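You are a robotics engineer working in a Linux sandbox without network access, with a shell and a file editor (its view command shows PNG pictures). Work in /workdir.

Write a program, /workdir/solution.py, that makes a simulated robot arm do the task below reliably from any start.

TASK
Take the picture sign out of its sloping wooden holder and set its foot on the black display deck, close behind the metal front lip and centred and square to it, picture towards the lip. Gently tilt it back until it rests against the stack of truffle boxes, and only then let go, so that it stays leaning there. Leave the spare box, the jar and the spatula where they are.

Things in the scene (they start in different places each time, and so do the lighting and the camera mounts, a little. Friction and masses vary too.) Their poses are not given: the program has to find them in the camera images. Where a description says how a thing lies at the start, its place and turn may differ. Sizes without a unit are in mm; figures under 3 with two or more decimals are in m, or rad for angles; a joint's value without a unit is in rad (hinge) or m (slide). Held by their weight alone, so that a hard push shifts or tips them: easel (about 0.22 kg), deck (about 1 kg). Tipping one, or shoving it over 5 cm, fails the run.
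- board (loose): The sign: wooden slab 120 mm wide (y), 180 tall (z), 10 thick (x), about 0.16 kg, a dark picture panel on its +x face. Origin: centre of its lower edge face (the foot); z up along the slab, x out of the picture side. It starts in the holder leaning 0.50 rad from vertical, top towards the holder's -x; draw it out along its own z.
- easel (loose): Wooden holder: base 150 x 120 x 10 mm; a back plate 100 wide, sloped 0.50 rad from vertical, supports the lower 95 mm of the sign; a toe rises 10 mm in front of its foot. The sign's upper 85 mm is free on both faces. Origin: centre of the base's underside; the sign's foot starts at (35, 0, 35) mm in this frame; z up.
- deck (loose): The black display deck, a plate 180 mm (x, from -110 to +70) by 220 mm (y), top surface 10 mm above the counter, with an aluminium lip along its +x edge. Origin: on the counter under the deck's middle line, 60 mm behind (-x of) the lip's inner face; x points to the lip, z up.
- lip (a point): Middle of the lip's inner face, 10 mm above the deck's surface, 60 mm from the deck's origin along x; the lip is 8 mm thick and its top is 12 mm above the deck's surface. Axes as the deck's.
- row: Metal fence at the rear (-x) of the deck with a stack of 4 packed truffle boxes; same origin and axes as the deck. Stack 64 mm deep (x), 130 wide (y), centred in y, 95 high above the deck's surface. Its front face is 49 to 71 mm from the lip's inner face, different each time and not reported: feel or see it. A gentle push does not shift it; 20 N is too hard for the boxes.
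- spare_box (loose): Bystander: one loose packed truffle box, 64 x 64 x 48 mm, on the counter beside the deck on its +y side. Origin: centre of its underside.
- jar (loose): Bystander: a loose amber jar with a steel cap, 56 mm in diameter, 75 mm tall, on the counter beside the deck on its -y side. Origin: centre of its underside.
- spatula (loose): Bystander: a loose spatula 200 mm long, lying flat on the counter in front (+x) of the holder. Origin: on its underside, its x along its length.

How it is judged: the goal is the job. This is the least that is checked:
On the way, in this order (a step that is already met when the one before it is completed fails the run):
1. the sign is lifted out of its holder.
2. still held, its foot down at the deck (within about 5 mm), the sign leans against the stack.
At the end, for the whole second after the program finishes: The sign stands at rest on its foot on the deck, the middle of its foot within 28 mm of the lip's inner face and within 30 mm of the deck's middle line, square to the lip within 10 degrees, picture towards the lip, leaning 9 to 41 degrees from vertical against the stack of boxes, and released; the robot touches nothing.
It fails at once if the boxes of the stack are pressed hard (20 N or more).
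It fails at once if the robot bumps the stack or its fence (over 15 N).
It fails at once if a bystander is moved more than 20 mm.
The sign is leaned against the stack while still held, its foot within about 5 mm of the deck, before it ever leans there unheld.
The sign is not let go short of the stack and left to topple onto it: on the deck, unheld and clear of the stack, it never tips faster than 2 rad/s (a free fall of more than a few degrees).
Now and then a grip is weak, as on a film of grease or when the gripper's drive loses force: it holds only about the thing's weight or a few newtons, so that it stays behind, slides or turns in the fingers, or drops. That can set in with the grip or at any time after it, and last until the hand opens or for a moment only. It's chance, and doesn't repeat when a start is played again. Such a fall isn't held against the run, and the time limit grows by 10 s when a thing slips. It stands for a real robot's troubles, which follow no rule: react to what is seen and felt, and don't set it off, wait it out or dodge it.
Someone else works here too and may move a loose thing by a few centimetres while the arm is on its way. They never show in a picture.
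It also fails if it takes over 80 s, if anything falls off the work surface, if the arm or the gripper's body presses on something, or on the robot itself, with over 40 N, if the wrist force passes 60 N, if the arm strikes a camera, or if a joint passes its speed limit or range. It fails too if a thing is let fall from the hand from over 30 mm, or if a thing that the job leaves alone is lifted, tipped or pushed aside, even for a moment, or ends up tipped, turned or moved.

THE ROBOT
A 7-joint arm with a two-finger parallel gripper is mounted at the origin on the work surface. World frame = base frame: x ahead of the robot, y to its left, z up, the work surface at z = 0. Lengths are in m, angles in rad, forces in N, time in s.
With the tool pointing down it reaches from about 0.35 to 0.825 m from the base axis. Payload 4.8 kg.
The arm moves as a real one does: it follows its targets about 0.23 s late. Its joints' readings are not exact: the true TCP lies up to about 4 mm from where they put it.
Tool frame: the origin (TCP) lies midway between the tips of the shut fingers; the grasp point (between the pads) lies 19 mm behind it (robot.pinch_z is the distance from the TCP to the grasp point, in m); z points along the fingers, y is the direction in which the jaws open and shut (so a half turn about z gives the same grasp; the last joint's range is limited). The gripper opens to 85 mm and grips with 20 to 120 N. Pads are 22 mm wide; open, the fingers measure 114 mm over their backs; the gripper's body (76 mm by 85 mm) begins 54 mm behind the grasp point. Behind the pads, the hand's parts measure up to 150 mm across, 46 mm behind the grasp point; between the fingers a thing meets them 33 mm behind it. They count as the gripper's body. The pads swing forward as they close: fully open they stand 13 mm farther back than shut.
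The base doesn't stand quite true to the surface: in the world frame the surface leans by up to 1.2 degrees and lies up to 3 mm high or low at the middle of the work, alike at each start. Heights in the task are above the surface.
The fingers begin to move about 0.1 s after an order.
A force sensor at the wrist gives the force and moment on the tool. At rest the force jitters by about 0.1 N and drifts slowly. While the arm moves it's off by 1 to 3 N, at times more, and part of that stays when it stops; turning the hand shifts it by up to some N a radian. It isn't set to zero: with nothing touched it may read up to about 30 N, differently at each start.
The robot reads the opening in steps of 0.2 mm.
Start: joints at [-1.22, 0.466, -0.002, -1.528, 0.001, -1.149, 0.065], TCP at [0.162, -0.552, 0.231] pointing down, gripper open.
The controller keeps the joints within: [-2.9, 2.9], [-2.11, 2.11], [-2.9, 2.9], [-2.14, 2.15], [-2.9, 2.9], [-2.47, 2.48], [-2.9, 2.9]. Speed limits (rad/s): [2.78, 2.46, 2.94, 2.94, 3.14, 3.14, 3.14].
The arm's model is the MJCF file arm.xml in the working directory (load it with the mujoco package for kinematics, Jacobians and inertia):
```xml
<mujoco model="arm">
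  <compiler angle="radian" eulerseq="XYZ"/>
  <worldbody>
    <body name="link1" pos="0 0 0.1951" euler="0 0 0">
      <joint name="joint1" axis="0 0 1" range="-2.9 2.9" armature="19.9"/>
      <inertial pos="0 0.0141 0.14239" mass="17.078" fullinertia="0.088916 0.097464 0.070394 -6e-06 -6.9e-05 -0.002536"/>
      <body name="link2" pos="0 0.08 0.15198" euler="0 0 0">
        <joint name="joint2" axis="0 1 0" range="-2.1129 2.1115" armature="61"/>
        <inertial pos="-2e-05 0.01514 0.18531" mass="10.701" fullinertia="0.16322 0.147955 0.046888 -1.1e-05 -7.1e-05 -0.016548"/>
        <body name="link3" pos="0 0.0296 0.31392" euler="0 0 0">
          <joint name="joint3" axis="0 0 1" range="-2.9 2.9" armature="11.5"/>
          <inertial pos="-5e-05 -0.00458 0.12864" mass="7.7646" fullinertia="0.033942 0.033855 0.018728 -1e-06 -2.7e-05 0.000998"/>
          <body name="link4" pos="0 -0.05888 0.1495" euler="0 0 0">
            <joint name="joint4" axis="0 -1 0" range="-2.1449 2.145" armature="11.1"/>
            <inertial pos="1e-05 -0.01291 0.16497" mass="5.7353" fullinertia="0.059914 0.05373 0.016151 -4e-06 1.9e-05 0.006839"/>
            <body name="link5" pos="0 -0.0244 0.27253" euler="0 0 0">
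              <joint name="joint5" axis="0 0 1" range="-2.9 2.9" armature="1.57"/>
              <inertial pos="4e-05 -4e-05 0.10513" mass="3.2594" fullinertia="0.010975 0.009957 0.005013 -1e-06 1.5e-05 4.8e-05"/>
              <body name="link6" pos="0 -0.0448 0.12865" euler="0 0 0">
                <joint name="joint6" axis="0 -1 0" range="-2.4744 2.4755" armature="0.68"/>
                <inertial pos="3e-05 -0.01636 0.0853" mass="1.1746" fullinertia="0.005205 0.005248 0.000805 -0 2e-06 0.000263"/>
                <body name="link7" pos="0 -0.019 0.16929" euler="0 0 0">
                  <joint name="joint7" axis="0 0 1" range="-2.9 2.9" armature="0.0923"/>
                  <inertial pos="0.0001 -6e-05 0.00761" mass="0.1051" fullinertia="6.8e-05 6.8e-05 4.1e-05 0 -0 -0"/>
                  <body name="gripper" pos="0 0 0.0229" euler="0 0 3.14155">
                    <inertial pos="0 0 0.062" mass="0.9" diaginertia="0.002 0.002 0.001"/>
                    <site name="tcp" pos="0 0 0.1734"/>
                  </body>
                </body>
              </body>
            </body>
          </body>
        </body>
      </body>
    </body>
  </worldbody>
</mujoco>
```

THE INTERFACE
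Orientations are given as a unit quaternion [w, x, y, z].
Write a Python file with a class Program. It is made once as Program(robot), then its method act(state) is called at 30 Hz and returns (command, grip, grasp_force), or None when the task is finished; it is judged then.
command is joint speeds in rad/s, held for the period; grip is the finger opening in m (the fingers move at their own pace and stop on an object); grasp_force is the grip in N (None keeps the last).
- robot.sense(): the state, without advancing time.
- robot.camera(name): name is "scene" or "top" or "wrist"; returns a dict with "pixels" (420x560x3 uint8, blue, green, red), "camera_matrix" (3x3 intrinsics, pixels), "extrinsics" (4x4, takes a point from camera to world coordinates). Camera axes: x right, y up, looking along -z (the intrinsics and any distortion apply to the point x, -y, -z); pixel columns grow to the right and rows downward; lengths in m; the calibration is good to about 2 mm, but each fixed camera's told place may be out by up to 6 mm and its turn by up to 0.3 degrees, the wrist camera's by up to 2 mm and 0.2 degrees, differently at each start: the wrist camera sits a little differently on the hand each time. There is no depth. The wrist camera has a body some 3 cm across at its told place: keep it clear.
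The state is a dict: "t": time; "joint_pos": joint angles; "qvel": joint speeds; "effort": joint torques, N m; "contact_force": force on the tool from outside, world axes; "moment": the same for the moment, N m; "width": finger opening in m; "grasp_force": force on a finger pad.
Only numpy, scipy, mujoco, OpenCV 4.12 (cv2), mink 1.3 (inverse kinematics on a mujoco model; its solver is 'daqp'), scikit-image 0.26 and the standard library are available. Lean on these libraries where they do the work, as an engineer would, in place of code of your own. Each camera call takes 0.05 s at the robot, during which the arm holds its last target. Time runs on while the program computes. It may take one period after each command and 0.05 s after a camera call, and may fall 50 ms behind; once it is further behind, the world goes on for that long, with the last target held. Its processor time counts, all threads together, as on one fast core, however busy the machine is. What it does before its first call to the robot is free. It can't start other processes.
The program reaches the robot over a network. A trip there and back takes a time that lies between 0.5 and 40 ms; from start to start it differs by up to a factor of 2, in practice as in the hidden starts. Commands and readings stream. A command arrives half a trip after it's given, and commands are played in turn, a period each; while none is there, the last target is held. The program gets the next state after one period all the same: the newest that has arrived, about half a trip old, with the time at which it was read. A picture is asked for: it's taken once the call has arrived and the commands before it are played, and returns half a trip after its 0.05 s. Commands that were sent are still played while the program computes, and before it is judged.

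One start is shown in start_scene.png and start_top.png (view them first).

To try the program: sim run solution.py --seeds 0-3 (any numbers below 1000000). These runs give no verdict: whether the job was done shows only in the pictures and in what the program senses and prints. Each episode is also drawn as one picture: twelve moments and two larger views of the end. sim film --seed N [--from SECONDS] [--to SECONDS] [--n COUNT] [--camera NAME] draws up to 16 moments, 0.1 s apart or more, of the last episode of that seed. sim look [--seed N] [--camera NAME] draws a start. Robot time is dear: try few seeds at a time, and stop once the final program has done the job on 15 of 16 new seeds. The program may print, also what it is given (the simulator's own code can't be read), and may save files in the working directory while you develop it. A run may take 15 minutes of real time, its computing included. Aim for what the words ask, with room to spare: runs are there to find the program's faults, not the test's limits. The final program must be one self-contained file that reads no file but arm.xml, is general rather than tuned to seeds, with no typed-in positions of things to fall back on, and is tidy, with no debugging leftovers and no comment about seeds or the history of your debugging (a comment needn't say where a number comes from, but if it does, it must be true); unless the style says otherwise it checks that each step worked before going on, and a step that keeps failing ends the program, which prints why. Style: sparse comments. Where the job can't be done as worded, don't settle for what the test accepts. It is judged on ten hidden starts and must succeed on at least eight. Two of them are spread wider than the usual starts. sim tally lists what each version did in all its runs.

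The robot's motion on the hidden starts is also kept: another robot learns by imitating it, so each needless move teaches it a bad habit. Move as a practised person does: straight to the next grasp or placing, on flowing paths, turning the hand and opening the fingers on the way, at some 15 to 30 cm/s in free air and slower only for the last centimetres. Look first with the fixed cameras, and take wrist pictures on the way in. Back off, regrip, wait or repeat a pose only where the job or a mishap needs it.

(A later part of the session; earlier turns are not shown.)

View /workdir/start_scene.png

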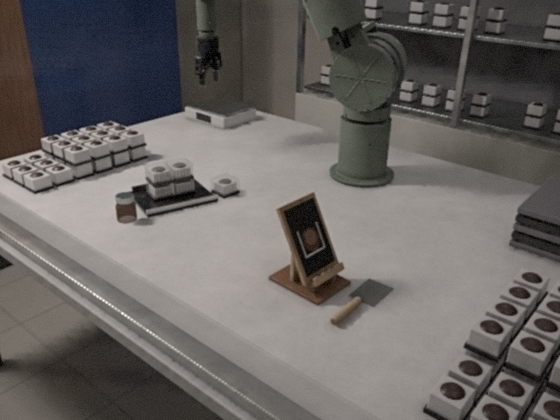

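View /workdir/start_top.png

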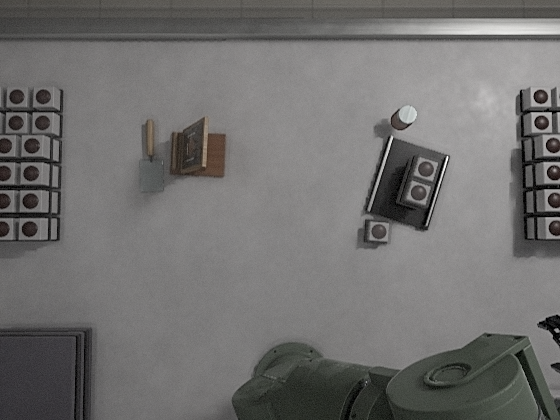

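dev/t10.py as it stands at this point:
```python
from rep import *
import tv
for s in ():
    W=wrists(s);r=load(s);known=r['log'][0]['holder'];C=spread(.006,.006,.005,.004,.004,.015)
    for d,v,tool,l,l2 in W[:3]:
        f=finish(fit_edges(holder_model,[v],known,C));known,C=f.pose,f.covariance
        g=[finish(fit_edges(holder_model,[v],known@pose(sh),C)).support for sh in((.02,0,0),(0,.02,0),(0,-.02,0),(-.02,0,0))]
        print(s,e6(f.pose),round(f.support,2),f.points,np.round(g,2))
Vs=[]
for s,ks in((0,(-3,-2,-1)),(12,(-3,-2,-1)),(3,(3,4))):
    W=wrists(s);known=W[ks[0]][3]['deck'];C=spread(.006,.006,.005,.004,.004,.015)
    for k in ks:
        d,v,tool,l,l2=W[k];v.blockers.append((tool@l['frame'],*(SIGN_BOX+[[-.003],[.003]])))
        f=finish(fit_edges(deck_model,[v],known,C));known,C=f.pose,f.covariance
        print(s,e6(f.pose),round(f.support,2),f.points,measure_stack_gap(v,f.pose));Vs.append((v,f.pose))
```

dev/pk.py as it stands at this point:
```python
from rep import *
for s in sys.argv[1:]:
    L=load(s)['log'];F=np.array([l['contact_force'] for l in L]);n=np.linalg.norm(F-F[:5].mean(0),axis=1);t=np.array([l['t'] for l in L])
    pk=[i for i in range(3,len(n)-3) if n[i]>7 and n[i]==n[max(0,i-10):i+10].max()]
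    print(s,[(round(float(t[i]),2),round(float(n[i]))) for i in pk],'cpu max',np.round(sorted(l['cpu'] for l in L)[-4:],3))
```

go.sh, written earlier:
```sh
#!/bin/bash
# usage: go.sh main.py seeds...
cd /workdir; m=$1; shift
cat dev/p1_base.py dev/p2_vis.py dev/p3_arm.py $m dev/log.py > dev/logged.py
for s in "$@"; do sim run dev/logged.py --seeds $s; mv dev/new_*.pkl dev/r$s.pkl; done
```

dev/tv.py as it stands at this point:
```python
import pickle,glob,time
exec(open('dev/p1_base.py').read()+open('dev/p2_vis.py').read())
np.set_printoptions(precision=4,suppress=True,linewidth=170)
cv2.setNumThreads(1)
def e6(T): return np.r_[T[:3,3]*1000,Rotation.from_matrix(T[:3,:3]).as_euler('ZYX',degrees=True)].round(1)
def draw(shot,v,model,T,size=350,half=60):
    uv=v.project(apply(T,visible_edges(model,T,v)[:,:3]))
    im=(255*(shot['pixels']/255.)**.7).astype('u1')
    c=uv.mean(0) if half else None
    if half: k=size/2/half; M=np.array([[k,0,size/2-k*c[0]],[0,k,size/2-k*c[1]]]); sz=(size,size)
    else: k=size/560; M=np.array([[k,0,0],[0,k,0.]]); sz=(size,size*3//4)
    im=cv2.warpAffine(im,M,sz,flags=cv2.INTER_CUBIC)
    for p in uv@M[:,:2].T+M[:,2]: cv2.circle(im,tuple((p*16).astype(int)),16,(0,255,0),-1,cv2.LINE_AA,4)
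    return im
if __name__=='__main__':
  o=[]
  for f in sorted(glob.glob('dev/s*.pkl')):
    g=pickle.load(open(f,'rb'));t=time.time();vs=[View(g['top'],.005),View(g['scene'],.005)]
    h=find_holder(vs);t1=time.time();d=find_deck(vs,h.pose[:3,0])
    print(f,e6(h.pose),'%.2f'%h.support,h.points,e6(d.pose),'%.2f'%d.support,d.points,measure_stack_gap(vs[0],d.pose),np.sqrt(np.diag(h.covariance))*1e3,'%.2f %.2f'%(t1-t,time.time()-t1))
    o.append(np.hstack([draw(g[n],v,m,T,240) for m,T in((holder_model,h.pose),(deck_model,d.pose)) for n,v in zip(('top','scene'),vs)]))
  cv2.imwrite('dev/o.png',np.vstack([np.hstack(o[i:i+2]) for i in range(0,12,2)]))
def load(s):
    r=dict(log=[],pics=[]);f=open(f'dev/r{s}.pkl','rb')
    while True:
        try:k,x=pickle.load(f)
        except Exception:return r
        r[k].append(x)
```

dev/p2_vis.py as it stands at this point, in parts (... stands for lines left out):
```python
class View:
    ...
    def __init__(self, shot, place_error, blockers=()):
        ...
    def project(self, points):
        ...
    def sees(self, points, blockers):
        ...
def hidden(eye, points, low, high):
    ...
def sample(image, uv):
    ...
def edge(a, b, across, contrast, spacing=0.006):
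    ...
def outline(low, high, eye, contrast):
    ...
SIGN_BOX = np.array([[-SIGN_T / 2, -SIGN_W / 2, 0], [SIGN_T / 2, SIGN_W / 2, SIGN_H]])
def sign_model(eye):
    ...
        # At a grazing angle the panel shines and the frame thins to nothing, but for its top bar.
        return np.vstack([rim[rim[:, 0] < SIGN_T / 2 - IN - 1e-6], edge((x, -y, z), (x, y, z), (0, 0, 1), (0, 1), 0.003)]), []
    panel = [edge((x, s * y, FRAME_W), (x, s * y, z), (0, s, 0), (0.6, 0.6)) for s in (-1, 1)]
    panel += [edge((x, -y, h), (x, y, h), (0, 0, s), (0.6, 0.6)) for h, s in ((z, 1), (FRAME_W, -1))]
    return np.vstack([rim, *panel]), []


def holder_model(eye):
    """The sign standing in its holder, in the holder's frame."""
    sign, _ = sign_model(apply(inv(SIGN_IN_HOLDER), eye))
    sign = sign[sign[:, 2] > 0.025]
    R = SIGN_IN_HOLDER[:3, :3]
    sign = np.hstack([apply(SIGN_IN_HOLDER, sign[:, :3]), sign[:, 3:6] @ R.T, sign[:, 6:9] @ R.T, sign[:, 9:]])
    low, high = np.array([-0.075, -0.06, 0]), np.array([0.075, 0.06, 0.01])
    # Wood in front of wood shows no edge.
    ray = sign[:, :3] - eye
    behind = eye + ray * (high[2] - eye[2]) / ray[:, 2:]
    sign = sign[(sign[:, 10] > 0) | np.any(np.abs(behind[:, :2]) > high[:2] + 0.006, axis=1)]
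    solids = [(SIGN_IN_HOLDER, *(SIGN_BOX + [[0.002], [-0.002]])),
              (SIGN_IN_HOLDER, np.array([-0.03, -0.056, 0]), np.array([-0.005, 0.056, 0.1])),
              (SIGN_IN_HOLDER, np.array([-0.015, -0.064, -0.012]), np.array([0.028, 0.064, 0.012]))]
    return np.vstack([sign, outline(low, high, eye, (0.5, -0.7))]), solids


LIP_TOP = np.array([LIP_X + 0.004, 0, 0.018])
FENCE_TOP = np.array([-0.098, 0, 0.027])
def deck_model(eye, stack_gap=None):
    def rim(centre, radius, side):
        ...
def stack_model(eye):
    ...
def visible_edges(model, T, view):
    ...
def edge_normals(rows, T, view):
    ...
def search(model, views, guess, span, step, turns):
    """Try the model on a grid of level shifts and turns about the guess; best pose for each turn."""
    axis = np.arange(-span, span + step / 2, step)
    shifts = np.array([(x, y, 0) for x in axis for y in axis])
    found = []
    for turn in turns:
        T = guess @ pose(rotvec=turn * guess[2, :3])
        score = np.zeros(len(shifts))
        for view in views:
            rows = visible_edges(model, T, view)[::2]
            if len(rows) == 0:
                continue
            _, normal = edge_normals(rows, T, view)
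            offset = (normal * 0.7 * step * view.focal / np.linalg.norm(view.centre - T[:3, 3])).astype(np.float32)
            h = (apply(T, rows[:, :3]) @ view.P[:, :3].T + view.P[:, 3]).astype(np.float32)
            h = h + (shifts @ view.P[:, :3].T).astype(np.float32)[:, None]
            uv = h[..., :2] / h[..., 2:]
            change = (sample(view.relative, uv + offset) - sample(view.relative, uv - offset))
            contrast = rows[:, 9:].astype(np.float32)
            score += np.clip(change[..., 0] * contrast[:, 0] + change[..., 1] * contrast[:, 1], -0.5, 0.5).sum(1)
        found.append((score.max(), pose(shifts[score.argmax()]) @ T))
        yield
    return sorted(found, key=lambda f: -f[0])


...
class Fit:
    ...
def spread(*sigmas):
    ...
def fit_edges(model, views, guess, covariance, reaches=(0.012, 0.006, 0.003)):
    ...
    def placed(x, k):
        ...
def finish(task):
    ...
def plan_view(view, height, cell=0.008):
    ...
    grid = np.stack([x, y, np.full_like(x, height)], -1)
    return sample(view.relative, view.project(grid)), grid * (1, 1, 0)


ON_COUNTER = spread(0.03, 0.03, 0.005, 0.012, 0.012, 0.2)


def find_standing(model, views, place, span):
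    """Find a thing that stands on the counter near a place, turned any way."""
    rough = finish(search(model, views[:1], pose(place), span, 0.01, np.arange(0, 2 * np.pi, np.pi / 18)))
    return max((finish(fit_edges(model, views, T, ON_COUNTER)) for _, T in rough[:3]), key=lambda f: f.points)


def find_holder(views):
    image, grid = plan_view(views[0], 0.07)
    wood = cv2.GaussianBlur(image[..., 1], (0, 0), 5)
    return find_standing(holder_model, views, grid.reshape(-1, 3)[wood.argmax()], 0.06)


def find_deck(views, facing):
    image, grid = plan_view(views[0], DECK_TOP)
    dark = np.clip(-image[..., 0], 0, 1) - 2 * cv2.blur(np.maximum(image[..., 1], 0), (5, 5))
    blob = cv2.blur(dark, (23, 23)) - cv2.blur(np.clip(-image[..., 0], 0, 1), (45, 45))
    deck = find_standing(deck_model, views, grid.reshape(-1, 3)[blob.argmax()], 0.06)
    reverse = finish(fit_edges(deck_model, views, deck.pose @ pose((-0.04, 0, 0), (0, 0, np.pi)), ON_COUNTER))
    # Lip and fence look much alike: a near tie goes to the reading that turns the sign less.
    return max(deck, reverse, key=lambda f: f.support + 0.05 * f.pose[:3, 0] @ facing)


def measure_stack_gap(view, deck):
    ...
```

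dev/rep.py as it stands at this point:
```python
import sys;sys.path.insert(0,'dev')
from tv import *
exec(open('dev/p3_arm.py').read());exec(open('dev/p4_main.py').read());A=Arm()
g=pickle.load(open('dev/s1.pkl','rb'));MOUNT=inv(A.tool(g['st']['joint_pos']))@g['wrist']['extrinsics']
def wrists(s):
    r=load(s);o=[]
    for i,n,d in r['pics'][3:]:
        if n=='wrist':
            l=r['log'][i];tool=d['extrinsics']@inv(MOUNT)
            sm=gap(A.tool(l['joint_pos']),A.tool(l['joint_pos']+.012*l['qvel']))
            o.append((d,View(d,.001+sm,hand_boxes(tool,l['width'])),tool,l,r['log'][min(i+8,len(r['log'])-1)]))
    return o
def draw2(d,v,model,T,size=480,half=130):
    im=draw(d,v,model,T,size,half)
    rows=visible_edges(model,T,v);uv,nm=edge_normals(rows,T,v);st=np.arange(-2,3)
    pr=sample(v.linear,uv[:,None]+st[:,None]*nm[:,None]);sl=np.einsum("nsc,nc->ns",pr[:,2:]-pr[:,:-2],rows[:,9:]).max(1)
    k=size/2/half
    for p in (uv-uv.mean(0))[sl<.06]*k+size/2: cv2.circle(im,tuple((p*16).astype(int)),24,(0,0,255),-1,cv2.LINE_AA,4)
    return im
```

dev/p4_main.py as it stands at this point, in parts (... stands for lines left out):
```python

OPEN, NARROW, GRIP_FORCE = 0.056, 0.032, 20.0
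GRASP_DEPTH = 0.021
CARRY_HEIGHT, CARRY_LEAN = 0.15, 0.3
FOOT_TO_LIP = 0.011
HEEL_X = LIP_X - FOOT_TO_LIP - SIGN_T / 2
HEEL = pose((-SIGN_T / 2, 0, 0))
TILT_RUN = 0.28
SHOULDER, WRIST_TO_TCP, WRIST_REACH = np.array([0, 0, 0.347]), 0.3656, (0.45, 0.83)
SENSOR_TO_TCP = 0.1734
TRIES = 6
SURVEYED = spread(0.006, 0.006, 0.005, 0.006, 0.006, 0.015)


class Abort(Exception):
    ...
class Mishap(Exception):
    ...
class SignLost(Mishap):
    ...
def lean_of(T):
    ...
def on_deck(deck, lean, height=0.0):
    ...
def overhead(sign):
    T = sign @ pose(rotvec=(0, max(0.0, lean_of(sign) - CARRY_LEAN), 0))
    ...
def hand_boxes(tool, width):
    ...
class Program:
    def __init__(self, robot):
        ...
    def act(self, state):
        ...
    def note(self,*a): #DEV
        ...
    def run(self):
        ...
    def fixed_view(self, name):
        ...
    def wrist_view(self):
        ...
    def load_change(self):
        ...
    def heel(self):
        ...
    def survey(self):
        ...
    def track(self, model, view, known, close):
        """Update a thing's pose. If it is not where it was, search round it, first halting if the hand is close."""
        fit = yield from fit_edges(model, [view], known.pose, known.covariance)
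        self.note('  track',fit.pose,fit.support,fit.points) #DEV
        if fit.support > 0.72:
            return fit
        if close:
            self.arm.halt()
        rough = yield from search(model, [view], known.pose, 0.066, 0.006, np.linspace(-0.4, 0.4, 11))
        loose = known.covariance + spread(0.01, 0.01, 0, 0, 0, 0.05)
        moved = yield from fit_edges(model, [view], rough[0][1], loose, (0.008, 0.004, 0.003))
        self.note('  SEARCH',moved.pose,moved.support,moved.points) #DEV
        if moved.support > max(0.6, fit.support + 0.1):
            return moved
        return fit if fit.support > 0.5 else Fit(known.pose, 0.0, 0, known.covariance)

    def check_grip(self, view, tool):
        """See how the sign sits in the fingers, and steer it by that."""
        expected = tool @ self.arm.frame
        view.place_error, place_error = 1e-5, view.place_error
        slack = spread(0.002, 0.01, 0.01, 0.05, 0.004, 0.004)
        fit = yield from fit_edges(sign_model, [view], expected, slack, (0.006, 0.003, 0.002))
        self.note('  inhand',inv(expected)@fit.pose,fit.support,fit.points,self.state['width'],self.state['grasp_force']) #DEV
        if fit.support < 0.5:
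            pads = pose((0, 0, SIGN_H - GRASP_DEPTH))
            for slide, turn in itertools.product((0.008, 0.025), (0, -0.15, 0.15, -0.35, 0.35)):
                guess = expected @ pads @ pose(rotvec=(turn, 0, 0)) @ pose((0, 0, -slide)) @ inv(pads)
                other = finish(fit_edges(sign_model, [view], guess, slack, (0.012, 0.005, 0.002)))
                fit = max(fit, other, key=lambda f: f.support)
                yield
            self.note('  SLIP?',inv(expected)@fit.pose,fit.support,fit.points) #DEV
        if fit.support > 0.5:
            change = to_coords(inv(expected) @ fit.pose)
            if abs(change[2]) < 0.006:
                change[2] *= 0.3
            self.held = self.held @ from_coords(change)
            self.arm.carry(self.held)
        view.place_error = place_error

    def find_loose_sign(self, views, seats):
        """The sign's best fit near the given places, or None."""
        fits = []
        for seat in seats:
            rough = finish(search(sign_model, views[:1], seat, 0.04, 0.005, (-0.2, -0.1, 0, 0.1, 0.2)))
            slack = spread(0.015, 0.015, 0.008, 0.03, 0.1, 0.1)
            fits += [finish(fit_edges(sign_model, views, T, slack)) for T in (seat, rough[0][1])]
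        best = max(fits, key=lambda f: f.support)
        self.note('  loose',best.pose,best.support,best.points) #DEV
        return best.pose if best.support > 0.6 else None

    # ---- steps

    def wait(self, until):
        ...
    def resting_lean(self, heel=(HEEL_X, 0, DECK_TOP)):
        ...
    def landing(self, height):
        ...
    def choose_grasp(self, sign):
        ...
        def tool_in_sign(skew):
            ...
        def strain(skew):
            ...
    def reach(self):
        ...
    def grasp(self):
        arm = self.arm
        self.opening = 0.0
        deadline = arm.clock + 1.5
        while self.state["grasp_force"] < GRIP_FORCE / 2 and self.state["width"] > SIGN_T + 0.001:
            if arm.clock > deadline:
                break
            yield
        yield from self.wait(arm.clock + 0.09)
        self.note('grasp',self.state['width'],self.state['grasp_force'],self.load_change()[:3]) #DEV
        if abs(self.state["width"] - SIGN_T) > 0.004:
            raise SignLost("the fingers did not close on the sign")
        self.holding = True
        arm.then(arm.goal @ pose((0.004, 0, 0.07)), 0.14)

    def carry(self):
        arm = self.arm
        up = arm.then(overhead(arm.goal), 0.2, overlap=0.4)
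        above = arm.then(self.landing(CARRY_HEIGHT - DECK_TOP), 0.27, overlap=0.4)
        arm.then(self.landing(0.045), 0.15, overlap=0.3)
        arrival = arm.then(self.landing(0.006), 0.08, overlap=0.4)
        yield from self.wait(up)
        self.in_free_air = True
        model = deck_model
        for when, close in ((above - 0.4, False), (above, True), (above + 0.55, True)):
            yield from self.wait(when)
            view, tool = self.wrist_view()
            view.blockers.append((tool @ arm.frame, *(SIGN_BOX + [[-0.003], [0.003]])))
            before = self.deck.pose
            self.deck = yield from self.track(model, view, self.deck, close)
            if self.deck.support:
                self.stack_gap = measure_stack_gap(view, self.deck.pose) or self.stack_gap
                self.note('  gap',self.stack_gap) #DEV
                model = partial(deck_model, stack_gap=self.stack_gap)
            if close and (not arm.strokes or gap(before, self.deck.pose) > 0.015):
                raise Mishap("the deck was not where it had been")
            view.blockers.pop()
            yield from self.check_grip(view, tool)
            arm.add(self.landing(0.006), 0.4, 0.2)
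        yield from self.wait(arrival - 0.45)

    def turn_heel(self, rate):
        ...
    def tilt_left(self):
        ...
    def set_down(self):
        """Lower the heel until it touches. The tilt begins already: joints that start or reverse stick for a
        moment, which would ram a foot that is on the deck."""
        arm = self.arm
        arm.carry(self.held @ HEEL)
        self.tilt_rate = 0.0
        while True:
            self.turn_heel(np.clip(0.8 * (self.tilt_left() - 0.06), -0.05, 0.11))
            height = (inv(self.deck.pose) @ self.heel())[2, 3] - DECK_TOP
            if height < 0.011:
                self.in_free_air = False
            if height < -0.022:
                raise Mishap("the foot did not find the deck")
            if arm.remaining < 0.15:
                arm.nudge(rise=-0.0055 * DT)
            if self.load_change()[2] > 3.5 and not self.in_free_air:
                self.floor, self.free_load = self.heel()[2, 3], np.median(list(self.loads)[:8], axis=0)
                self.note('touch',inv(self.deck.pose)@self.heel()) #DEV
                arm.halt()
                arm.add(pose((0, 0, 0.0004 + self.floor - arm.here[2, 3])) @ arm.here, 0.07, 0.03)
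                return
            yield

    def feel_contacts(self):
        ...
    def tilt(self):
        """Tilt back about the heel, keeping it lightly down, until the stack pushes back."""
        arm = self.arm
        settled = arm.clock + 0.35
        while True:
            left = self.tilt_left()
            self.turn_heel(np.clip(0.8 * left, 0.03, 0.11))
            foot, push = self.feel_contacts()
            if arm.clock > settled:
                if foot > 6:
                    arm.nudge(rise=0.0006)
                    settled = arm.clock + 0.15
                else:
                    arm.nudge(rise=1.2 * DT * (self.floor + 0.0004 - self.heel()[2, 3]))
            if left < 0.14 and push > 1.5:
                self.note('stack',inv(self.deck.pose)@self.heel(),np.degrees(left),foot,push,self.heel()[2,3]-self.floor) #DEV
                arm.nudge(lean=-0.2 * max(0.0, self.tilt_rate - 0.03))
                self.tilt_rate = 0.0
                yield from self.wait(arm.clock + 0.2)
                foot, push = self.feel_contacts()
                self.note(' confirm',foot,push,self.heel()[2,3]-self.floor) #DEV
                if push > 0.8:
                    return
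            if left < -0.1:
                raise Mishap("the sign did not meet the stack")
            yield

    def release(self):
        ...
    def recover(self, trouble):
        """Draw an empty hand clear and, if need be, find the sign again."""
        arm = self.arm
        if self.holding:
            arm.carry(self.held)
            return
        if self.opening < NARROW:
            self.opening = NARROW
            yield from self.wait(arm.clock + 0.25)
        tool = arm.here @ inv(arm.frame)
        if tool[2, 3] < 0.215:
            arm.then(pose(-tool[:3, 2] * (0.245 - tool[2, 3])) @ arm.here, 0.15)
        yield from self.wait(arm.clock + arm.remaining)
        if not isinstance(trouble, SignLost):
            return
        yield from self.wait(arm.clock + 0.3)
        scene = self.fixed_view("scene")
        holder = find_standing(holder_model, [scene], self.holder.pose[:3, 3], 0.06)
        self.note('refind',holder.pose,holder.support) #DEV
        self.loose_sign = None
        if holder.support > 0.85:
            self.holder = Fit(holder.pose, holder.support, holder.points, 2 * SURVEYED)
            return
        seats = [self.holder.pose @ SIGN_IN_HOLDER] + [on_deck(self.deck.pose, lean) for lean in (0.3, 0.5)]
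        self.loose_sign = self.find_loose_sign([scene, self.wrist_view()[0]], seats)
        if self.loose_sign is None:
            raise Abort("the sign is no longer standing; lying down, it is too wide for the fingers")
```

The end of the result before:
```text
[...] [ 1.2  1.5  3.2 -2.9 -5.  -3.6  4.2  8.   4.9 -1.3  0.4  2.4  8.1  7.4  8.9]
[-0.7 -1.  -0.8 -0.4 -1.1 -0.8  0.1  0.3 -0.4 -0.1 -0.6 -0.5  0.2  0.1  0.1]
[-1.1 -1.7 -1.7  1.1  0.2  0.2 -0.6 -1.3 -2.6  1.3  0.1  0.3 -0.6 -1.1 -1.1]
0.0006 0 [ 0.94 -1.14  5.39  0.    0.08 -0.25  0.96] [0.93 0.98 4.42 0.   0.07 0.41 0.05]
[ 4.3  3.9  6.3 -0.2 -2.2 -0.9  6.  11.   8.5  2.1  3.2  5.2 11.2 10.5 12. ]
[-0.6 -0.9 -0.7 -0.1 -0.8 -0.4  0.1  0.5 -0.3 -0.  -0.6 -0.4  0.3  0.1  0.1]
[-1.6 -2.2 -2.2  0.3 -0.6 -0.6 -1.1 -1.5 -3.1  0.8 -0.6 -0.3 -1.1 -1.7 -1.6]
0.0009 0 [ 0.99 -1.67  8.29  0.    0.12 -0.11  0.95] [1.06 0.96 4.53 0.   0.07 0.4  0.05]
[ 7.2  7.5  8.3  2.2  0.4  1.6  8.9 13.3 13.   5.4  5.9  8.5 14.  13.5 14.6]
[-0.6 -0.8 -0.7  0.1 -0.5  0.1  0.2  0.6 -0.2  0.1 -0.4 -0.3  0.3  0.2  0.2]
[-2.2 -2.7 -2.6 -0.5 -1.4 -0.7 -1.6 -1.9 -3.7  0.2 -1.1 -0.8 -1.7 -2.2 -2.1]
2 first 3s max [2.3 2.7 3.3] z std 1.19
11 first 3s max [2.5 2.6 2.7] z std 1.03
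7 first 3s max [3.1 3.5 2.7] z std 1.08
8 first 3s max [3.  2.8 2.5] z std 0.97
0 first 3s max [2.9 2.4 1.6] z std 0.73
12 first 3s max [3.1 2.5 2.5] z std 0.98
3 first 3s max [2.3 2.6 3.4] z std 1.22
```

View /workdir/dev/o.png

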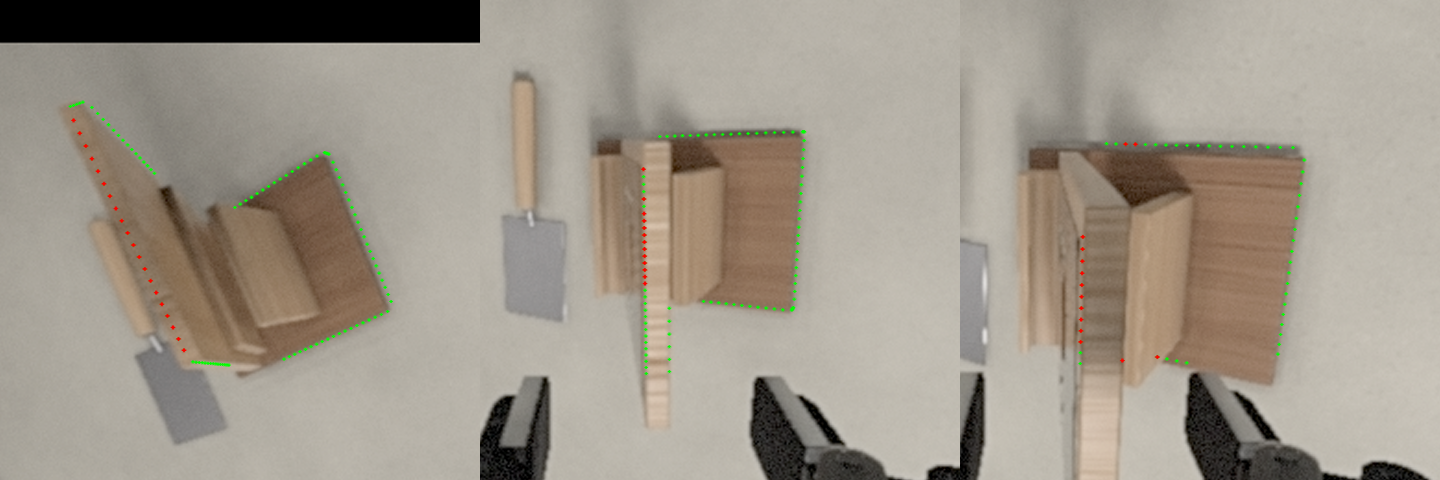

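```bash
cd /workdir; python - <<'E'
p='dev/p2_vis.py';s=open(p).read()
a=s.index("IN,PX=");b=s.index("def holder_model")
s=s[:a]+'''def sign_model(eye, top_bar=True):
    rounded = SIGN_BOX + [[0.0005], [-0.0005]]
    rim = outline(*rounded, eye, (0, -1))
    if eye[0] < SIGN_T:
        return rim, []
    x, y, z = SIGN_T / 2 + 0.0005, SIGN_W / 2 - FRAME_W, SIGN_H - FRAME_W
    if unit(eye - (0, 0, SIGN_H / 2))[0] < 0.25:
        # At a grazing angle the panel shines and the frame thins to nothing; its top bar is faint.
        rim = rim[rim[:, 0] < rounded[1, 0] - 1e-6]
        return (np.vstack([rim, edge((x, -y, z), (x, y, z), (0, 0, 1), (0, 1), 0.004)]) if top_bar else rim), []
    panel = [edge((x, s * y, FRAME_W), (x, s * y, z), (0, s, 0), (0.6, 0.6)) for s in (-1, 1)]
    panel += [edge((x, -y, h), (x, y, h), (0, 0, s), (0.6, 0.6)) for h, s in ((z, 1), (FRAME_W, -1))]
    return np.vstack([rim, *panel]), []


'''+s[b:]
s=s.replace("sign_model(apply(inv(SIGN_IN_HOLDER), eye))","sign_model(apply(inv(SIGN_IN_HOLDER), eye), top_bar=False)").replace("(0.5, -0.7)","(0.15, -1)")
open(p,'w').write(s)

p='dev/p4_main.py';s=open(p).read()
a=s.index("    def check_grip");b=s.index("    def find_loose_sign")
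s=s[:a]+'''    def check_grip(self, view, tool):
        """See how the sign sits in the fingers, and steer it by that."""
        expected = tool @ self.held
        view.place_error = 1e-5
        slack = spread(0.002, 0.012, 0.012, 0.06, 0.004, 0.004)
        fit = yield from fit_edges(sign_model, [view], expected, slack, (0.005, 0.002))
        self.note('  inhand',inv(expected)@fit.pose,fit.support,fit.points,self.state['width'],self.state['grasp_force']) #DEV
        if fit.support < 0.7:
            pads = pose((0, 0, SIGN_H - GRASP_DEPTH))
            for slide, turn in itertools.product((0.008, 0.025), (0, -0.12, 0.12, -0.3, 0.3)):
                guess = expected @ pads @ pose(rotvec=(turn, 0, 0)) @ pose((0, 0, -slide)) @ inv(pads)
                other = finish(fit_edges(sign_model, [view], guess, slack, (0.01, 0.004, 0.002)))
                fit = max(fit, other, key=lambda f: f.support)
                yield
            self.note('  SLIP?',inv(expected)@fit.pose,fit.support,fit.points) #DEV
        if fit.support < 0.7:
            return
        change = inv(expected) @ fit.pose
        _, sideways, slide, _, _, turn = to_coords(change)
        if abs(slide) > 0.011 or abs(sideways) > 0.008 or abs(turn) > 0.045:
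            print(f"At {self.state['t']:.1f} s the sign has shifted in the fingers.")
            self.creep_from = 0.009
        else:
            # Edge-on, the picture is surer than the grasp only across the sign's thickness.
            slack = spread(0.002, 0.003, 0.001, 0.01, 0.002, 0.002)
            fit = yield from fit_edges(sign_model, [view], expected, slack, (0.004, 0.002))
            change = pose((inv(expected) @ fit.pose)[:3, 3] * (1, 0, 0))
            self.note('  x',change[0,3]) #DEV
        self.held = self.held @ change
        self.arm.carry(self.held)

'''+s[b:]
s=s.replace("        self.holding = True\n","        self.holding = True\n        self.creep_from = 0.002 if self.loose_sign is None else 0.009\n")
s=s.replace('''self.landing(0.045), 0.15, overlap=0.3)
        arrival = arm.then(self.landing(0.006), 0.08, overlap=0.4)''','''self.landing(0.045), 0.15, overlap=0.3)
        arrival = arm.then(self.landing(0.018), 0.06, overlap=0.4)''')
s=s.replace("arm.add(self.landing(0.006), 0.4, 0.2)","arm.add(self.landing(0.018), 0.4, 0.2)").replace("self.wait(arrival - 0.45)","self.wait(arrival - 0.35)")
s=s.replace("(above + 0.55, True)","(above + 0.5, True)").replace("TILT_RUN = 0.28","TILT_RUN = 0.3")
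a=s.index("        self.tilt_rate = 0.0\n        while True:");b=s.index("            if self.load_change()[2] > 3.5")
s=s[:a]+'''        self.tilt_rate = sink = 0.0
        while True:
            height, aim = ((inv(self.deck.pose) @ T)[2, 3] - DECK_TOP for T in (self.heel(), arm.here))
            if height < self.creep_from + 0.009:
                self.in_free_air = False
            if height < -0.022:
                raise Mishap("the foot did not find the deck")
            if aim < self.creep_from + 0.01:
                self.turn_heel(np.clip(2 * (self.tilt_left() - 0.05), -0.05, 0.085))
            # The target does not run far ahead of a joint that sticks.
            creep = 0.0045 if height - aim < 0.0022 else 0.0
            sink = min(sink + 0.12 * DT, 2.5 * max(0.0, aim - self.creep_from))
            arm.nudge(rise=-(sink + creep) * DT)
'''+s[b:]
s=s.replace("self.load_change()[2] > 3.5","self.load_change()[2] > 3.0")
s=s.replace('''            self.turn_heel(np.clip(0.8 * left, 0.03, 0.11))
''','''            clearance = self.heel()[2, 3] - self.floor
            self.turn_heel(0.0 if clearance > 0.003 and left < 0.06 else np.clip(0.9 * left + 0.01, 0.03, 0.1))
''').replace("(self.floor + 0.0004 - self.heel()[2, 3])","(0.0004 - clearance)").replace("arm.nudge(rise=0.0006)","arm.nudge(rise=0.0008)")
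open(p,'w').write(s)
E
cat > dev/t10.py <<'E'
from rep import *
for s in (0,2,11,12,3,7,8):
    W=wrists(s);r=load(s);known=r['log'][0]['holder'];C=SURVEYED
    for d,v,tool,l,l2 in W[:3]:
        g=[finish(fit_edges(holder_model,[v],known@pose(sh),C)) for sh in((.025,0,0),(0,.025,0),(0,-.025,0),(-.025,0,0))]
        f=finish(fit_edges(holder_model,[v],known,C));known,C=f.pose,f.covariance
        print(s,e6(f.pose),round(f.support,2),f.points,[(round(x.support,2),round(gap(x.pose,f.pose)*1e3)) for x in g])
E
python dev/t10.py; OMP_NUM_THREADS=1 python dev/tv.py | cut -c1-130
```

```text
0 [701.7 -59.4   2.7  94.9   0.2  -0.5] 0.9 90 [(0.42, 17), (0.83, 12), (0.87, 10), (0.31, 35)]
0 [700.7 -60.    2.4  95.    0.2  -0.5] 1.0 59 [(0.41, 27), (0.35, 24), (0.42, 23), (0.35, 24)]
0 [699.8 -60.5   2.1  95.    0.2  -0.5] 1.0 58 [(0.46, 26), (0.42, 24), (0.37, 24), (0.38, 25)]
2 [ 547.8 -145.3    0.5   68.    -0.1   -0.4] 1.0 126 [(1.0, 8), (1.0, 8), (0.25, 28), (1.0, 8)]
2 [ 546.2 -145.7    0.6   68.    -0.1   -0.4] 1.0 58 [(0.43, 22), (0.44, 26), (0.37, 24), (0.39, 24)]
2 [ 545.4 -146.5    0.6   68.    -0.1   -0.4] 1.0 39 [(0.49, 23), (0.37, 25), (0.34, 25), (0.35, 24)]
11 [425.3 -99.1   0.9  71.6  -0.2  -0.6] 0.96 108 [(0.96, 8), (0.3, 24), (0.96, 7), (0.43, 27)]
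11 [424.9 -98.7   1.   71.6  -0.3  -0.7] 1.0 79 [(0.34, 23), (0.47, 21), (0.43, 25), (0.45, 20)]
11 [ 424.3 -100.6    0.2   71.4   -0.2   -0.7] 0.94 63 [(0.33, 26), (0.38, 20), (0.41, 25), (0.48, 20)]
12 [540.2 356.9   1.2  70.4  -0.5  -0.4] 0.87 59 [(0.84, 9), (0.78, 12), (0.88, 12), (0.88, 12)]
12 [539.7 357.2  -0.   70.4  -0.3  -0.4] 1.0 59 [(0.47, 20), (0.4, 25), (0.42, 23), (0.37, 25)]
12 [539.5 357.1  -0.5  70.4  -0.2  -0.4] 1.0 58 [(0.51, 22), (0.41, 25), (0.38, 23), (0.39, 25)]
3 [473.9 260.4   3.1  72.2   0.2  -0.4] 0.83 55 [(0.82, 12), (0.87, 9), (0.2, 23), (0.84, 12)]
3 [473.  262.3  -0.8  72.2  -0.   -0.3] 1.0 60 [(0.44, 22), (0.34, 24), (0.45, 25), (0.35, 26)]
3 [473.  262.1  -1.3  72.3   0.   -0.3] 0.98 47 [(0.47, 21), (0.39, 25), (0.38, 25), (0.29, 25)]
7 [545.1 363.4  -0.8  99.    0.3  -0.1] 0.95 107 [(0.94, 9), (0.32, 27), (0.31, 22), (0.88, 14)]
7 [545.3 363.2  -0.9  98.9   0.2  -0.1] 0.98 59 [(0.53, 21), (0.41, 26), (0.42, 23), (0.37, 25)]
7 [545.8 362.6  -0.5  99.    0.2  -0.1] 0.98 41 [(0.48, 22), (0.53, 25), (0.35, 24), (0.35, 24)]
8 [ 567.1 -253.4    2.    80.7    0.1   -0.2] 0.94 108 [(0.95, 8), (0.83, 11), (0.27, 19), (0.4, 17)]
8 [ 566.4 -252.8    2.5   80.8   -0.    -0.2] 1.0 59 [(0.42, 20), (0.39, 27), (0.42, 22), (0.31, 25)]
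8 [ 565.2 -253.     2.2   80.8    0.    -0.2] 1.0 40 [(0.46, 21), (0.44, 28), (0.34, 26), (0.33, 25)]
dev/s0.pkl [702.6 -62.4   3.2  94.8   0.2  -0.4] 0.99 391 [593.  308.9   4.7  66.3   0.1  -0. ] 0.93 265 0.0495 [3.7209 3.7888 3.2
dev/s1.pkl [548.9 215.8  -3.2  82.   -0.2  -0.4] 1.00 385 [ 544.4 -155.7   -4.8  103.8    1.1   -0.9] 0.95 168 0.06600000000000002
dev/s10.pkl [ 487.7 -229.5   -0.8   98.9    0.3    0. ] 0.96 362 [520.5 105.1  -0.8  71.6   0.4  -0.5] 0.93 257 0.0515000000000000
dev/s11.pkl [ 423.2 -107.3    0.7   70.8   -0.1   -0.3] 1.00 380 [383.3 310.8  -0.6  67.1  -0.1  -0.2] 0.90 257 0.0565000000000000
dev/s12.pkl [541.2 356.7  -4.   69.6  -0.2  -0.2] 0.99 283 [ 451.9 -174.9   -2.    73.     1.    -1.5] 0.93 234 0.0505 [3.6491 3.7
dev/s2.pkl [ 550.  -147.5   -1.8   67.8    0.    -0.4] 1.00 386 [488.8 208.1  -1.3  69.5   0.1  -1. ] 0.94 269 0.05750000000000001
dev/s3.pkl [475.2 256.8  -0.6  71.8   0.2  -0.3] 0.99 375 [ 534.  -261.5   -0.6   89.1    1.1   -1. ] 0.94 167 0.06800000000000002
dev/s4.pkl [ 550.6 -123.9    1.    72.4    0.    -0.5] 0.98 376 [531.9 223.8  -0.5  69.   -0.   -0.3] 0.94 269 0.05650000000000001
dev/s6.pkl [ 514.4 -121.9    0.5   78.7    0.2   -0.3] 0.99 379 [483.7 266.8  -0.3  81.1   0.2  -0.4] 0.94 267 0.06900000000000002
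dev/s7.pkl [543.8 359.8  -3.3  97.8   0.1  -0. ] 0.99 301 [ 511.7 -184.4   -0.1   75.2    1.4   -1. ] 0.94 264 0.06150000000000001
dev/s8.pkl [ 566.8 -259.4    0.9   80.3    0.1   -0.5] 0.95 370 [506.4 292.1  -2.1  97.3   0.1  -0.5] 0.99 274 0.05900000000000001
dev/s9.pkl [642.9 213.4  -1.5 102.7   0.3  -0.4] 1.00 396 [ 569.4 -103.9   -0.8   96.9    0.7   -0.8] 0.96 266 0.06200000000000001
```

```bash
cd /workdir; python - <<'E'
p='dev/p2_vis.py';s=open(p).read()
s=s.replace("search(model, views[:1], pose(place), span, 0.01,","search(model, views, pose(place), 0.06, 0.012,").replace("def find_standing(model, views, place, span)","def find_standing(model, views, place)").replace("argmax()], 0.06)","argmax()])")
open(p,'w').write(s)
p='dev/p4_main.py';s=open(p).read()
s=s.replace("self.holder.pose[:3, 3], 0.06)","self.holder.pose[:3, 3])")
a=s.index("        if fit.support > 0.72:");b=s.index("    def check_grip")
s=s[:a]+'''        if fit.support > 0.72 and gap(fit.pose, known.pose) < 0.01:
            return fit
        guess = fit.pose
        if fit.support <= 0.72:
            if close:
                self.arm.halt()
            rough = yield from search(model, [view], known.pose, 0.066, 0.006, np.linspace(-0.4, 0.4, 11))
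            guess = rough[0][1]
        loose = known.covariance + spread(0.02, 0.02, 0, 0, 0, 0.08)
        moved = yield from fit_edges(model, [view], guess, loose, (0.008, 0.004, 0.003))
        self.note('  SEARCH',moved.pose,moved.support,moved.points) #DEV
        best = max(moved, fit, key=lambda f: f.support + 0.05 * (f is moved))
        return best if best.support > 0.62 else Fit(known.pose, 0.0, 0, known.covariance)

'''+s[b:]
open(p,'w').write(s)
E
OMP_NUM_THREADS=1 python dev/tv.py | cut -c1-115,165-; dev/go.sh dev/p4_main.py 2 11 20 21 22 23 | grep -v 'drawn\|^1 run'; python dev/pk.py 2 11 20 21 22 23
```

```text
dev/s0.pkl [702.5 -62.3   3.2  94.8   0.2  -0.4] 0.99 390 [592.2 308.7   4.4  66.3   0.1  -0.2] 0.94 269 0.049 [3.7
dev/s1.pkl [548.9 215.7  -3.3  82.   -0.2  -0.4] 1.00 385 [ 544.3 -155.8   -4.9  103.8    1.2   -0.8] 0.95 168 0.0671 6.9782] 0.15 0.11
dev/s10.pkl [ 487.7 -229.4   -0.8   98.9    0.3    0. ] 0.95 361 [520.5 105.2  -0.8  71.6   0.4  -0.5] 0.93 257 0.01544 8.6709] 0.15 0.11
dev/s11.pkl [ 423.2 -107.4    0.7   70.8   -0.1   -0.3] 1.00 380 [383.4 310.9  -0.5  67.1  -0.1  -0.2] 0.90 257 0.0567 8.2722] 0.14 0.10
dev/s12.pkl [541.2 356.4  -4.2  69.5  -0.2  -0.2] 0.98 280 [ 452.  -174.8   -1.7   73.     1.    -1.5] 0.93 234 0.0.14 0.11
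dev/s2.pkl [ 550.  -147.4   -1.8   67.8    0.    -0.4] 1.00 386 [489.  208.   -1.3  69.5   0.1  -1. ] 0.94 268 0.0529 8.183 ] 0.14 0.11
dev/s3.pkl [474.9 256.5  -0.9  71.9   0.2  -0.3] 0.99 374 [ 533.9 -261.5   -0.7   89.1    1.1   -1. ] 0.94 167 0.0658 8.0732] 0.15 0.10
dev/s4.pkl [ 550.7 -124.1    1.    72.4    0.    -0.5] 0.98 377 [531.8 223.9  -0.5  69.   -0.   -0.3] 0.94 269 0.0533 7.8552] 0.15 0.11
dev/s6.pkl [ 514.4 -121.9    0.5   78.8    0.2   -0.3] 0.99 379 [483.6 266.8  -0.3  81.1   0.2  -0.5] 0.94 267 0.0671 7.9629] 0.15 0.10
dev/s7.pkl [543.9 359.9  -3.3  97.7   0.1  -0. ] 0.99 300 [ 511.8 -184.2    0.2   75.2    1.5   -1. ] 0.93 263 0.0649 6.2105] 0.13 0.11
dev/s8.pkl [ 566.8 -259.3    0.9   80.4    0.1   -0.6] 0.95 370 [506.4 292.2  -2.1  97.4   0.1  -0.5] 0.99 274 0.0554 8.1649] 0.14 0.10
dev/s9.pkl [642.8 213.5  -1.5 102.7   0.3  -0.4] 1.00 396 [ 569.4 -104.    -0.9   96.9    0.7   -0.8] 0.95 265 0.0691 6.0374] 0.13 0.10
seed 2: ran (16.16 s, 0.18 s of it while the program computed)
  peaks (forces smoothed over 0.04 s; joint_speed as a share of its limit): {'wrist_N': 12.47, 'joint_speed': 0.24}
  printed:
    0.00 survey [550.1, -147.4, -1.8, 67.8, 0.0, -0.4] 1.0 [489.2, 208.4, -1.1, 69.5, 0.0, -0.4] 0.9404 0.0575
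    0.00 skew 0.0 0.0
    2.25   track [547.8, -145.4, 0.6, 68.0, -0.2, -0.4] 1.0 126
    2.97   track [546.1, -145.6, 0.2, 68.0, -0.1, -0.4] 1.0 58
    3.78   track [545.3, -146.4, 0.2, 68.0, -0.1, -0.4] 0.975 39
    4.48 grasp 0.0096 27.0611 [-0.8837, -1.3113, 2.5073]
    7.03   track [483.5, 207.7, 0.8, 69.2, 0.0, -0.5] 1.0 92
    7.03   gap 0.0575
    7.10   inhand [-0.4, 1.2, -0.1, -0.0, 0.1, -0.1] 0.9787 46 0.0096 26.4414
    7.17   x -0.0002
    7.48   track [481.5, 206.8, 1.0, 69.3, 0.0, -0.4] 1.0 86
    7.48   gap 0.0585
    7.55   inhand [0.3, 0.7, 0.5, 0.0, -0.0, -0.1] 0.9362 44 0.0096 26.4053
    7.62   x 0.0003
    8.04   track [481.2, 206.6, 1.4, 69.3, 0.4, -0.2] 0.9891 91
    8.04   gap 0.0585
    8.11   inhand [0.2, 0.4, 2.8, -0.0, 0.1, -0.1] 0.9574 45 0.0096 26.411
    8.18   x -0.0001
    11.01 touch [44.6, -0.5, 6.7, -0.0, -17.1, -0.0]
    13.34 stack [44.6, -0.6, 7.2, -0.0, -23.8, -0.1] -0.7138 -0.0307 2.013 0.0005
    13.54  confirm 0.4691 5.9812 0.0007
    14.81   loose [487.9, 249.9, -0.1, 66.3, -24.9, 1.5] 0.9747 193
    Done at 14.8 s: the sign leans against the stack.
seed 11: ran (16.32 s, 0.18 s of it while the program computed)
  peaks (forces smoothed over 0.04 s; joint_speed as a share of its limit): {'wrist_N': 11.31, 'joint_speed': 0.23}
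  printed:
    0.00 survey [423.3, -107.3, 0.8, 70.8, -0.1, -0.3] 1.0 [383.5, 311.4, -0.3, 67.1, -0.1, -0.3] 0.8944 0.0565
    0.00 skew 0.3 0.003
    2.22   track [425.2, -99.0, 1.2, 71.6, -0.2, -0.5] 0.9558 108
    2.93   track [424.4, -98.5, -0.4, 71.6, -0.1, -0.5] 0.9865 73
    3.75   track [424.0, -100.5, -0.9, 71.3, 0.0, -0.6] 0.9851 66
    4.42 grasp 0.0096 23.4199 [0.259, -0.3057, -1.4911]
    7.17   track [384.3, 315.6, -0.2, 67.1, -0.2, -0.2] 0.9328 111
    7.17   gap 0.055
    7.24   inhand [-1.2, 0.4, -4.2, 0.0, -0.0, -0.9] 1.0 45 0.0096 23.4342
    7.31   x -0.0008
    7.62   track [386.1, 315.2, -0.2, 67.1, -0.4, -0.4] 0.8333 105
    7.62   gap 0.0565
    7.69   inhand [-0.7, -0.5, -6.4, 0.0, -0.0, -1.7] 0.9556 43 0.0096 23.4416
    7.76   x 0.0002
    8.18   track [385.5, 315.3, 0.1, 67.1, -0.3, -0.3] 0.807 46
    8.18   gap 0.057
    8.24   inhand [-0.0, -1.2, -3.9, 0.0, -0.2, -1.4] 1.0 45 0.0096 23.4291
    8.31   x -0.0002
    11.21 touch [44.4, -0.4, 6.3, -0.0, -16.7, -0.0]
    13.51 stack [44.6, -0.4, 6.8, -0.1, -22.9, -0.0] -0.7776 0.4437 1.6909 0.0005
    13.71  confirm 0.3388 5.1252 0.0007
    14.97   loose [385.0, 345.3, -2.0, 62.8, -24.8, 2.2] 0.9596 190
    Done at 15.0 s: the sign leans against the stack.
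seed 20: ran (33.79 s, 0.22 s of it while the program computed)
  peaks (forces smoothed over 0.04 s; joint_speed as a share of its limit): {'wrist_N': 8.54, 'joint_speed': 0.18}
  printed:
    0.00 survey [497.7, 162.3, -0.7, 105.2, 0.4, -0.2] 0.9949 [575.4, -202.5, 2.0, 86.7, 0.3, -0.3] 0.8202 0.0625
    0.00 skew 0.0 0.0
    3.07   track [498.6, 167.9, 1.8, 105.5, 0.0, -0.4] 1.0 129
    3.75   track [498.4, 169.1, 1.2, 105.5, 0.0, -0.4] 1.0 60
    4.60   track [498.6, 169.2, 0.9, 105.5, 0.0, -0.4] 0.9762 41
    5.27 grasp 0.0096 25.5093 [0.0112, -0.1484, -1.7272]
    7.58   track [573.9, -197.3, 3.3, 86.9, 0.4, -0.4] 0.8681 79
    7.58   gap 0.06
    7.65   inhand [1.2, -0.3, 3.3, 0.0, 0.0, 0.2] 1.0 47 0.0096 25.4762
    7.72   x 0.0009
    8.03   track [573.5, -195.9, 3.2, 86.9, -0.0, -0.4] 0.9769 127
    8.03   gap 0.061
    8.10   inhand [0.5, -0.7, 6.1, -0.0, 0.0, 0.3] 0.9787 46 0.0096 25.5073
    8.17   x -0.0001
    8.59   track [573.7, -195.3, 4.1, 86.8, -0.1, -0.4] 0.9247 86
    8.59   gap 0.0595
    8.66   inhand [0.6, -1.3, 6.3, -0.0, 0.0, 0.0] 1.0 47 0.0096 25.4784
    8.72   x 0.0
    10.79 touch [43.6, -0.5, 10.0, -0.0, -13.8, -0.1]
    14.03 stack [43.8, -0.5, 10.5, -0.1, -25.1, -0.0] -0.9287 -0.5133 1.9 0.0004
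    14.22  confirm -0.0122 6.2003 0.0004
    15.49   loose [556.5, -168.9, 1.6, 82.2, -27.6, 1.5] 0.9242 183
    At 15.5 s the sign did not stay leaning.
    16.71 refind [493.0, 160.6, -3.5, 105.9, -0.2, -0.5] 0.447
    16.71   loose [574.7, -145.7, 19.6, 86.6, -27.2, 0.2] 0.8731 234
    16.71 skew 0.0 0.0
    19.07 grasp 0.01 22.5883 [0.039, 0.1686, 6.9425]
    At 19.8 s the sign slipped out of the fingers.
    20.38 refind [493.8, 160.5, -3.6, 106.7, -0.4, -0.6] 0.4424
    20.38   loose [575.3, -147.5, 17.7, 86.8, -26.3, -0.0] 0.8931 234
    20.38 skew 0.0 0.0
    22.79 grasp 0.0104 21.6132 [-0.9375, -0.5466, 8.5702]
    24.27   track [574.8, -195.0, 4.8, 86.9, -0.1, -0.4] 1.0 136
    24.27   gap 0.0595
    24.34   inhand [1.5, -2.1, 0.6, 0.0, -0.0, -0.2] 0.9792 47 0.0098 19.6978
    24.41   x 0.0014
    24.73   track [574.4, -194.8, 4.7, 86.9, -0.3, -0.4] 0.9907 107
    24.73   gap 0.0595
    24.79   inhand [0.0, -2.2, 1.0, -0.0, 0.0, -0.4] 0.9583 46 0.0098 19.6863
    24.86   x -0.0
    25.27   track [574.3, -194.7, 4.8, 86.9, -0.4, -0.4] 0.9681 91
    25.27   gap 0.06
    25.34   inhand [0.4, -2.4, 2.1, -0.0, -0.1, -0.2] 0.9375 45 0.0098 19.689
    25.41   x 0.0001
    27.77 touch [43.5, -0.7, 14.5, -0.0, -16.5, -0.1]
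    31.01 stack [43.7, -0.5, 14.9, -0.1, -26.0, -0.0] -1.6311 0.1204 1.567 0.0004
    31.21  confirm 1.0396 5.4349 0.0005
    32.44   loose [562.2, -164.0, 6.6, 82.9, -29.1, 0.6] 0.9091 180
    Done at 32.4 s: the sign leans against the stack.
seed 21: ran (17.02 s, 0.17 s of it while the program computed)
  peaks (forces smoothed over 0.04 s; joint_speed as a share of its limit): {'wrist_N': 4.08, 'joint_speed': 0.2}
  printed:
    0.00 survey [622.7, -143.5, 1.9, 70.2, -0.2, -0.5] 0.9974 [636.7, 234.4, 5.8, 69.4, -0.2, -0.5] 0.9502 0.0565
    0.00 skew 0.0 0.0
    2.44   track [621.6, -143.8, 3.7, 70.1, -0.1, -0.5] 1.0 125
    3.16   track [621.0, -143.7, 3.4, 70.2, -0.1, -0.5] 1.0 60
    3.98   track [620.8, -143.8, 3.1, 70.3, -0.1, -0.5] 0.9524 40
    4.64 grasp 0.0096 26.3666 [-0.8827, -0.7233, 1.8101]
    7.27   track [633.3, 232.5, 5.9, 69.4, -0.1, -0.5] 0.9615 75
    7.27   gap 0.0585
    7.33   inhand [0.6, -1.9, 3.1, 0.0, 0.1, -0.2] 0.9362 44 0.0096 25.8155
    7.40   x 0.0004
    7.72   track [632.2, 231.9, 5.5, 69.3, 0.3, -0.5] 1.0 107
    7.72   gap 0.0585
    7.78   inhand [-0.0, -1.8, -1.5, 0.0, 0.0, -0.4] 0.9583 46 0.0096 25.7791
    7.85   x 0.0002
    8.27   track [632.0, 231.9, 5.7, 69.3, 0.7, -0.3] 0.989 90
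    8.27   gap 0.0575
    8.33   inhand [-0.1, -1.8, -0.1, -0.0, -0.0, -0.4] 1.0 48 0.0096 25.7859
    8.40   x -0.0
    11.30 touch [44.5, -0.6, 7.2, -0.1, -17.0, -0.1]
    14.20 stack [44.7, -0.6, 7.7, -0.1, -24.5, -0.1] -1.745 0.3766 1.5957 0.0005
    14.40  confirm 0.1615 4.5289 0.0007
    15.67   loose [642.3, 274.5, 7.9, 67.6, -24.1, 1.2] 0.9242 183
    Done at 15.7 s: the sign leans against the stack.
seed 22: ran (16.86 s, 0.18 s of it while the program computed)
  peaks (forces smoothed over 0.04 s; joint_speed as a share of its limit): {'wrist_N': 22.11, 'joint_speed': 0.16}
  printed:
    0.00 survey [599.1, 195.3, -0.7, 99.0, 0.1, -0.2] 0.9975 [545.0, -150.5, -0.2, 92.1, 0.1, -0.3] 0.914 0.0595
    0.00 skew 0.0 0.0
    3.35   track [601.3, 197.9, 1.0, 99.4, 0.1, -0.4] 1.0 129
    4.03   track [601.7, 198.3, 0.1, 99.3, 0.2, -0.4] 1.0 59
    4.88   track [601.8, 198.2, -0.3, 99.4, 0.2, -0.4] 0.9762 41
    5.55 grasp 0.0096 26.9697 [-0.7163, -2.5577, 8.862]
    7.77   track [546.4, -148.5, 2.2, 92.2, 0.1, -0.3] 1.0 64
    7.77   gap 0.0585
    7.83   inhand [0.7, -0.1, 1.1, 0.0, 0.0, -0.0] 1.0 47 0.0096 25.4626
    7.90   x 0.0005
    8.22   track [546.9, -147.7, 2.4, 92.1, 0.0, -0.3] 1.0 101
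    8.22   gap 0.058
    8.29   inhand [-0.6, -1.1, 0.4, -0.0, 0.2, -0.0] 0.8333 40 0.0096 25.4729
    8.36   x -0.0003
    8.78   track [547.0, -147.5, 2.9, 92.1, -0.1, -0.3] 1.0 95
    8.78   gap 0.058
    8.84   inhand [0.4, -2.0, 1.7, 0.0, 0.0, -0.4] 0.9583 46 0.0096 25.4592
    8.91   x 0.0003
    11.31 touch [44.0, -0.7, 8.5, 0.0, -14.7, -0.1]
    14.04 stack [43.8, -0.6, 9.0, -0.1, -23.7, -0.1] -0.6761 0.2443 1.6464 0.0004
    14.24  confirm 0.4343 5.5991 0.0004
    15.51   loose [531.6, -100.2, 8.2, 89.5, -26.1, 1.7] 0.9747 193
    Done at 15.5 s: the sign leans against the stack.
seed 23: ran (16.52 s, 0.18 s of it while the program computed)
  peaks (forces smoothed over 0.04 s; joint_speed as a share of its limit): {'wrist_N': 8.21, 'joint_speed': 0.27}
  printed:
    0.00 survey [635.1, -245.8, 0.7, 74.1, -0.1, -0.3] 0.9949 [623.0, 220.3, 0.5, 70.1, -0.2, -0.3] 0.9324 0.061
    0.00 skew 0.0 0.0
    2.28   track [637.4, -242.2, 4.7, 74.1, -0.1, -0.1] 0.9402 110
    2.97   track [637.7, -241.8, 4.8, 74.2, -0.1, -0.1] 1.0 59
    3.78   track [638.0, -241.8, 5.0, 74.4, -0.1, -0.1] 0.9762 41
    4.48 grasp 0.0096 24.3973 [-1.4141, -0.7078, 7.9764]
    7.40   track [623.0, 223.2, 3.6, 70.1, -0.2, -0.4] 1.0 78
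    7.40   gap 0.0605
    7.47   inhand [1.4, -2.7, 8.3, 0.0, 0.1, -0.1] 0.9787 46 0.0096 22.7492
    7.53   x 0.0006
    7.85   track [622.6, 223.5, 4.6, 70.3, -0.4, -0.3] 1.0 179
    7.85   gap 0.0605
    7.92   inhand [0.7, -2.9, 6.7, -0.0, 0.1, -0.2] 0.9362 44 0.0096 22.7513
    7.98   x 0.0001
    8.41   track [622.7, 223.6, 4.9, 70.3, -0.3, -0.2] 1.0 96
    8.41   gap 0.0605
    8.47   inhand [0.4, -3.0, 10.3, -0.0, 0.2, -0.8] 0.8913 41 0.0096 22.7417
    8.54   x 0.0001
    11.21 touch [44.3, -0.6, 8.0, -0.0, -17.3, -0.1]
    13.71 stack [44.5, -0.6, 8.5, -0.0, -24.9, -0.1] -0.7413 -0.3627 1.9327 0.0005
    13.91  confirm 0.9314 4.9095 0.0007
    15.18   loose [620.6, 260.8, 0.4, 65.3, -26.4, 2.5] 0.9293 184
    Done at 15.2 s: the sign leans against the stack.
2 [(4.62, 11), (11.11, 15)] cpu max [0.01  0.011 0.025 0.265]
11 [(11.31, 13)] cpu max [0.014 0.014 0.029 0.272]
20 [(10.86, 9), (19.14, 7), (22.82, 9)] cpu max [0.029 0.157 0.166 0.298]
21 [] cpu max [0.013 0.016 0.027 0.274]
22 [(5.62, 22), (11.38, 9)] cpu max [0.013 0.014 0.021 0.287]
23 [(4.42, 10), (11.28, 7)] cpu max [0.014 0.016 0.027 0.292]
```

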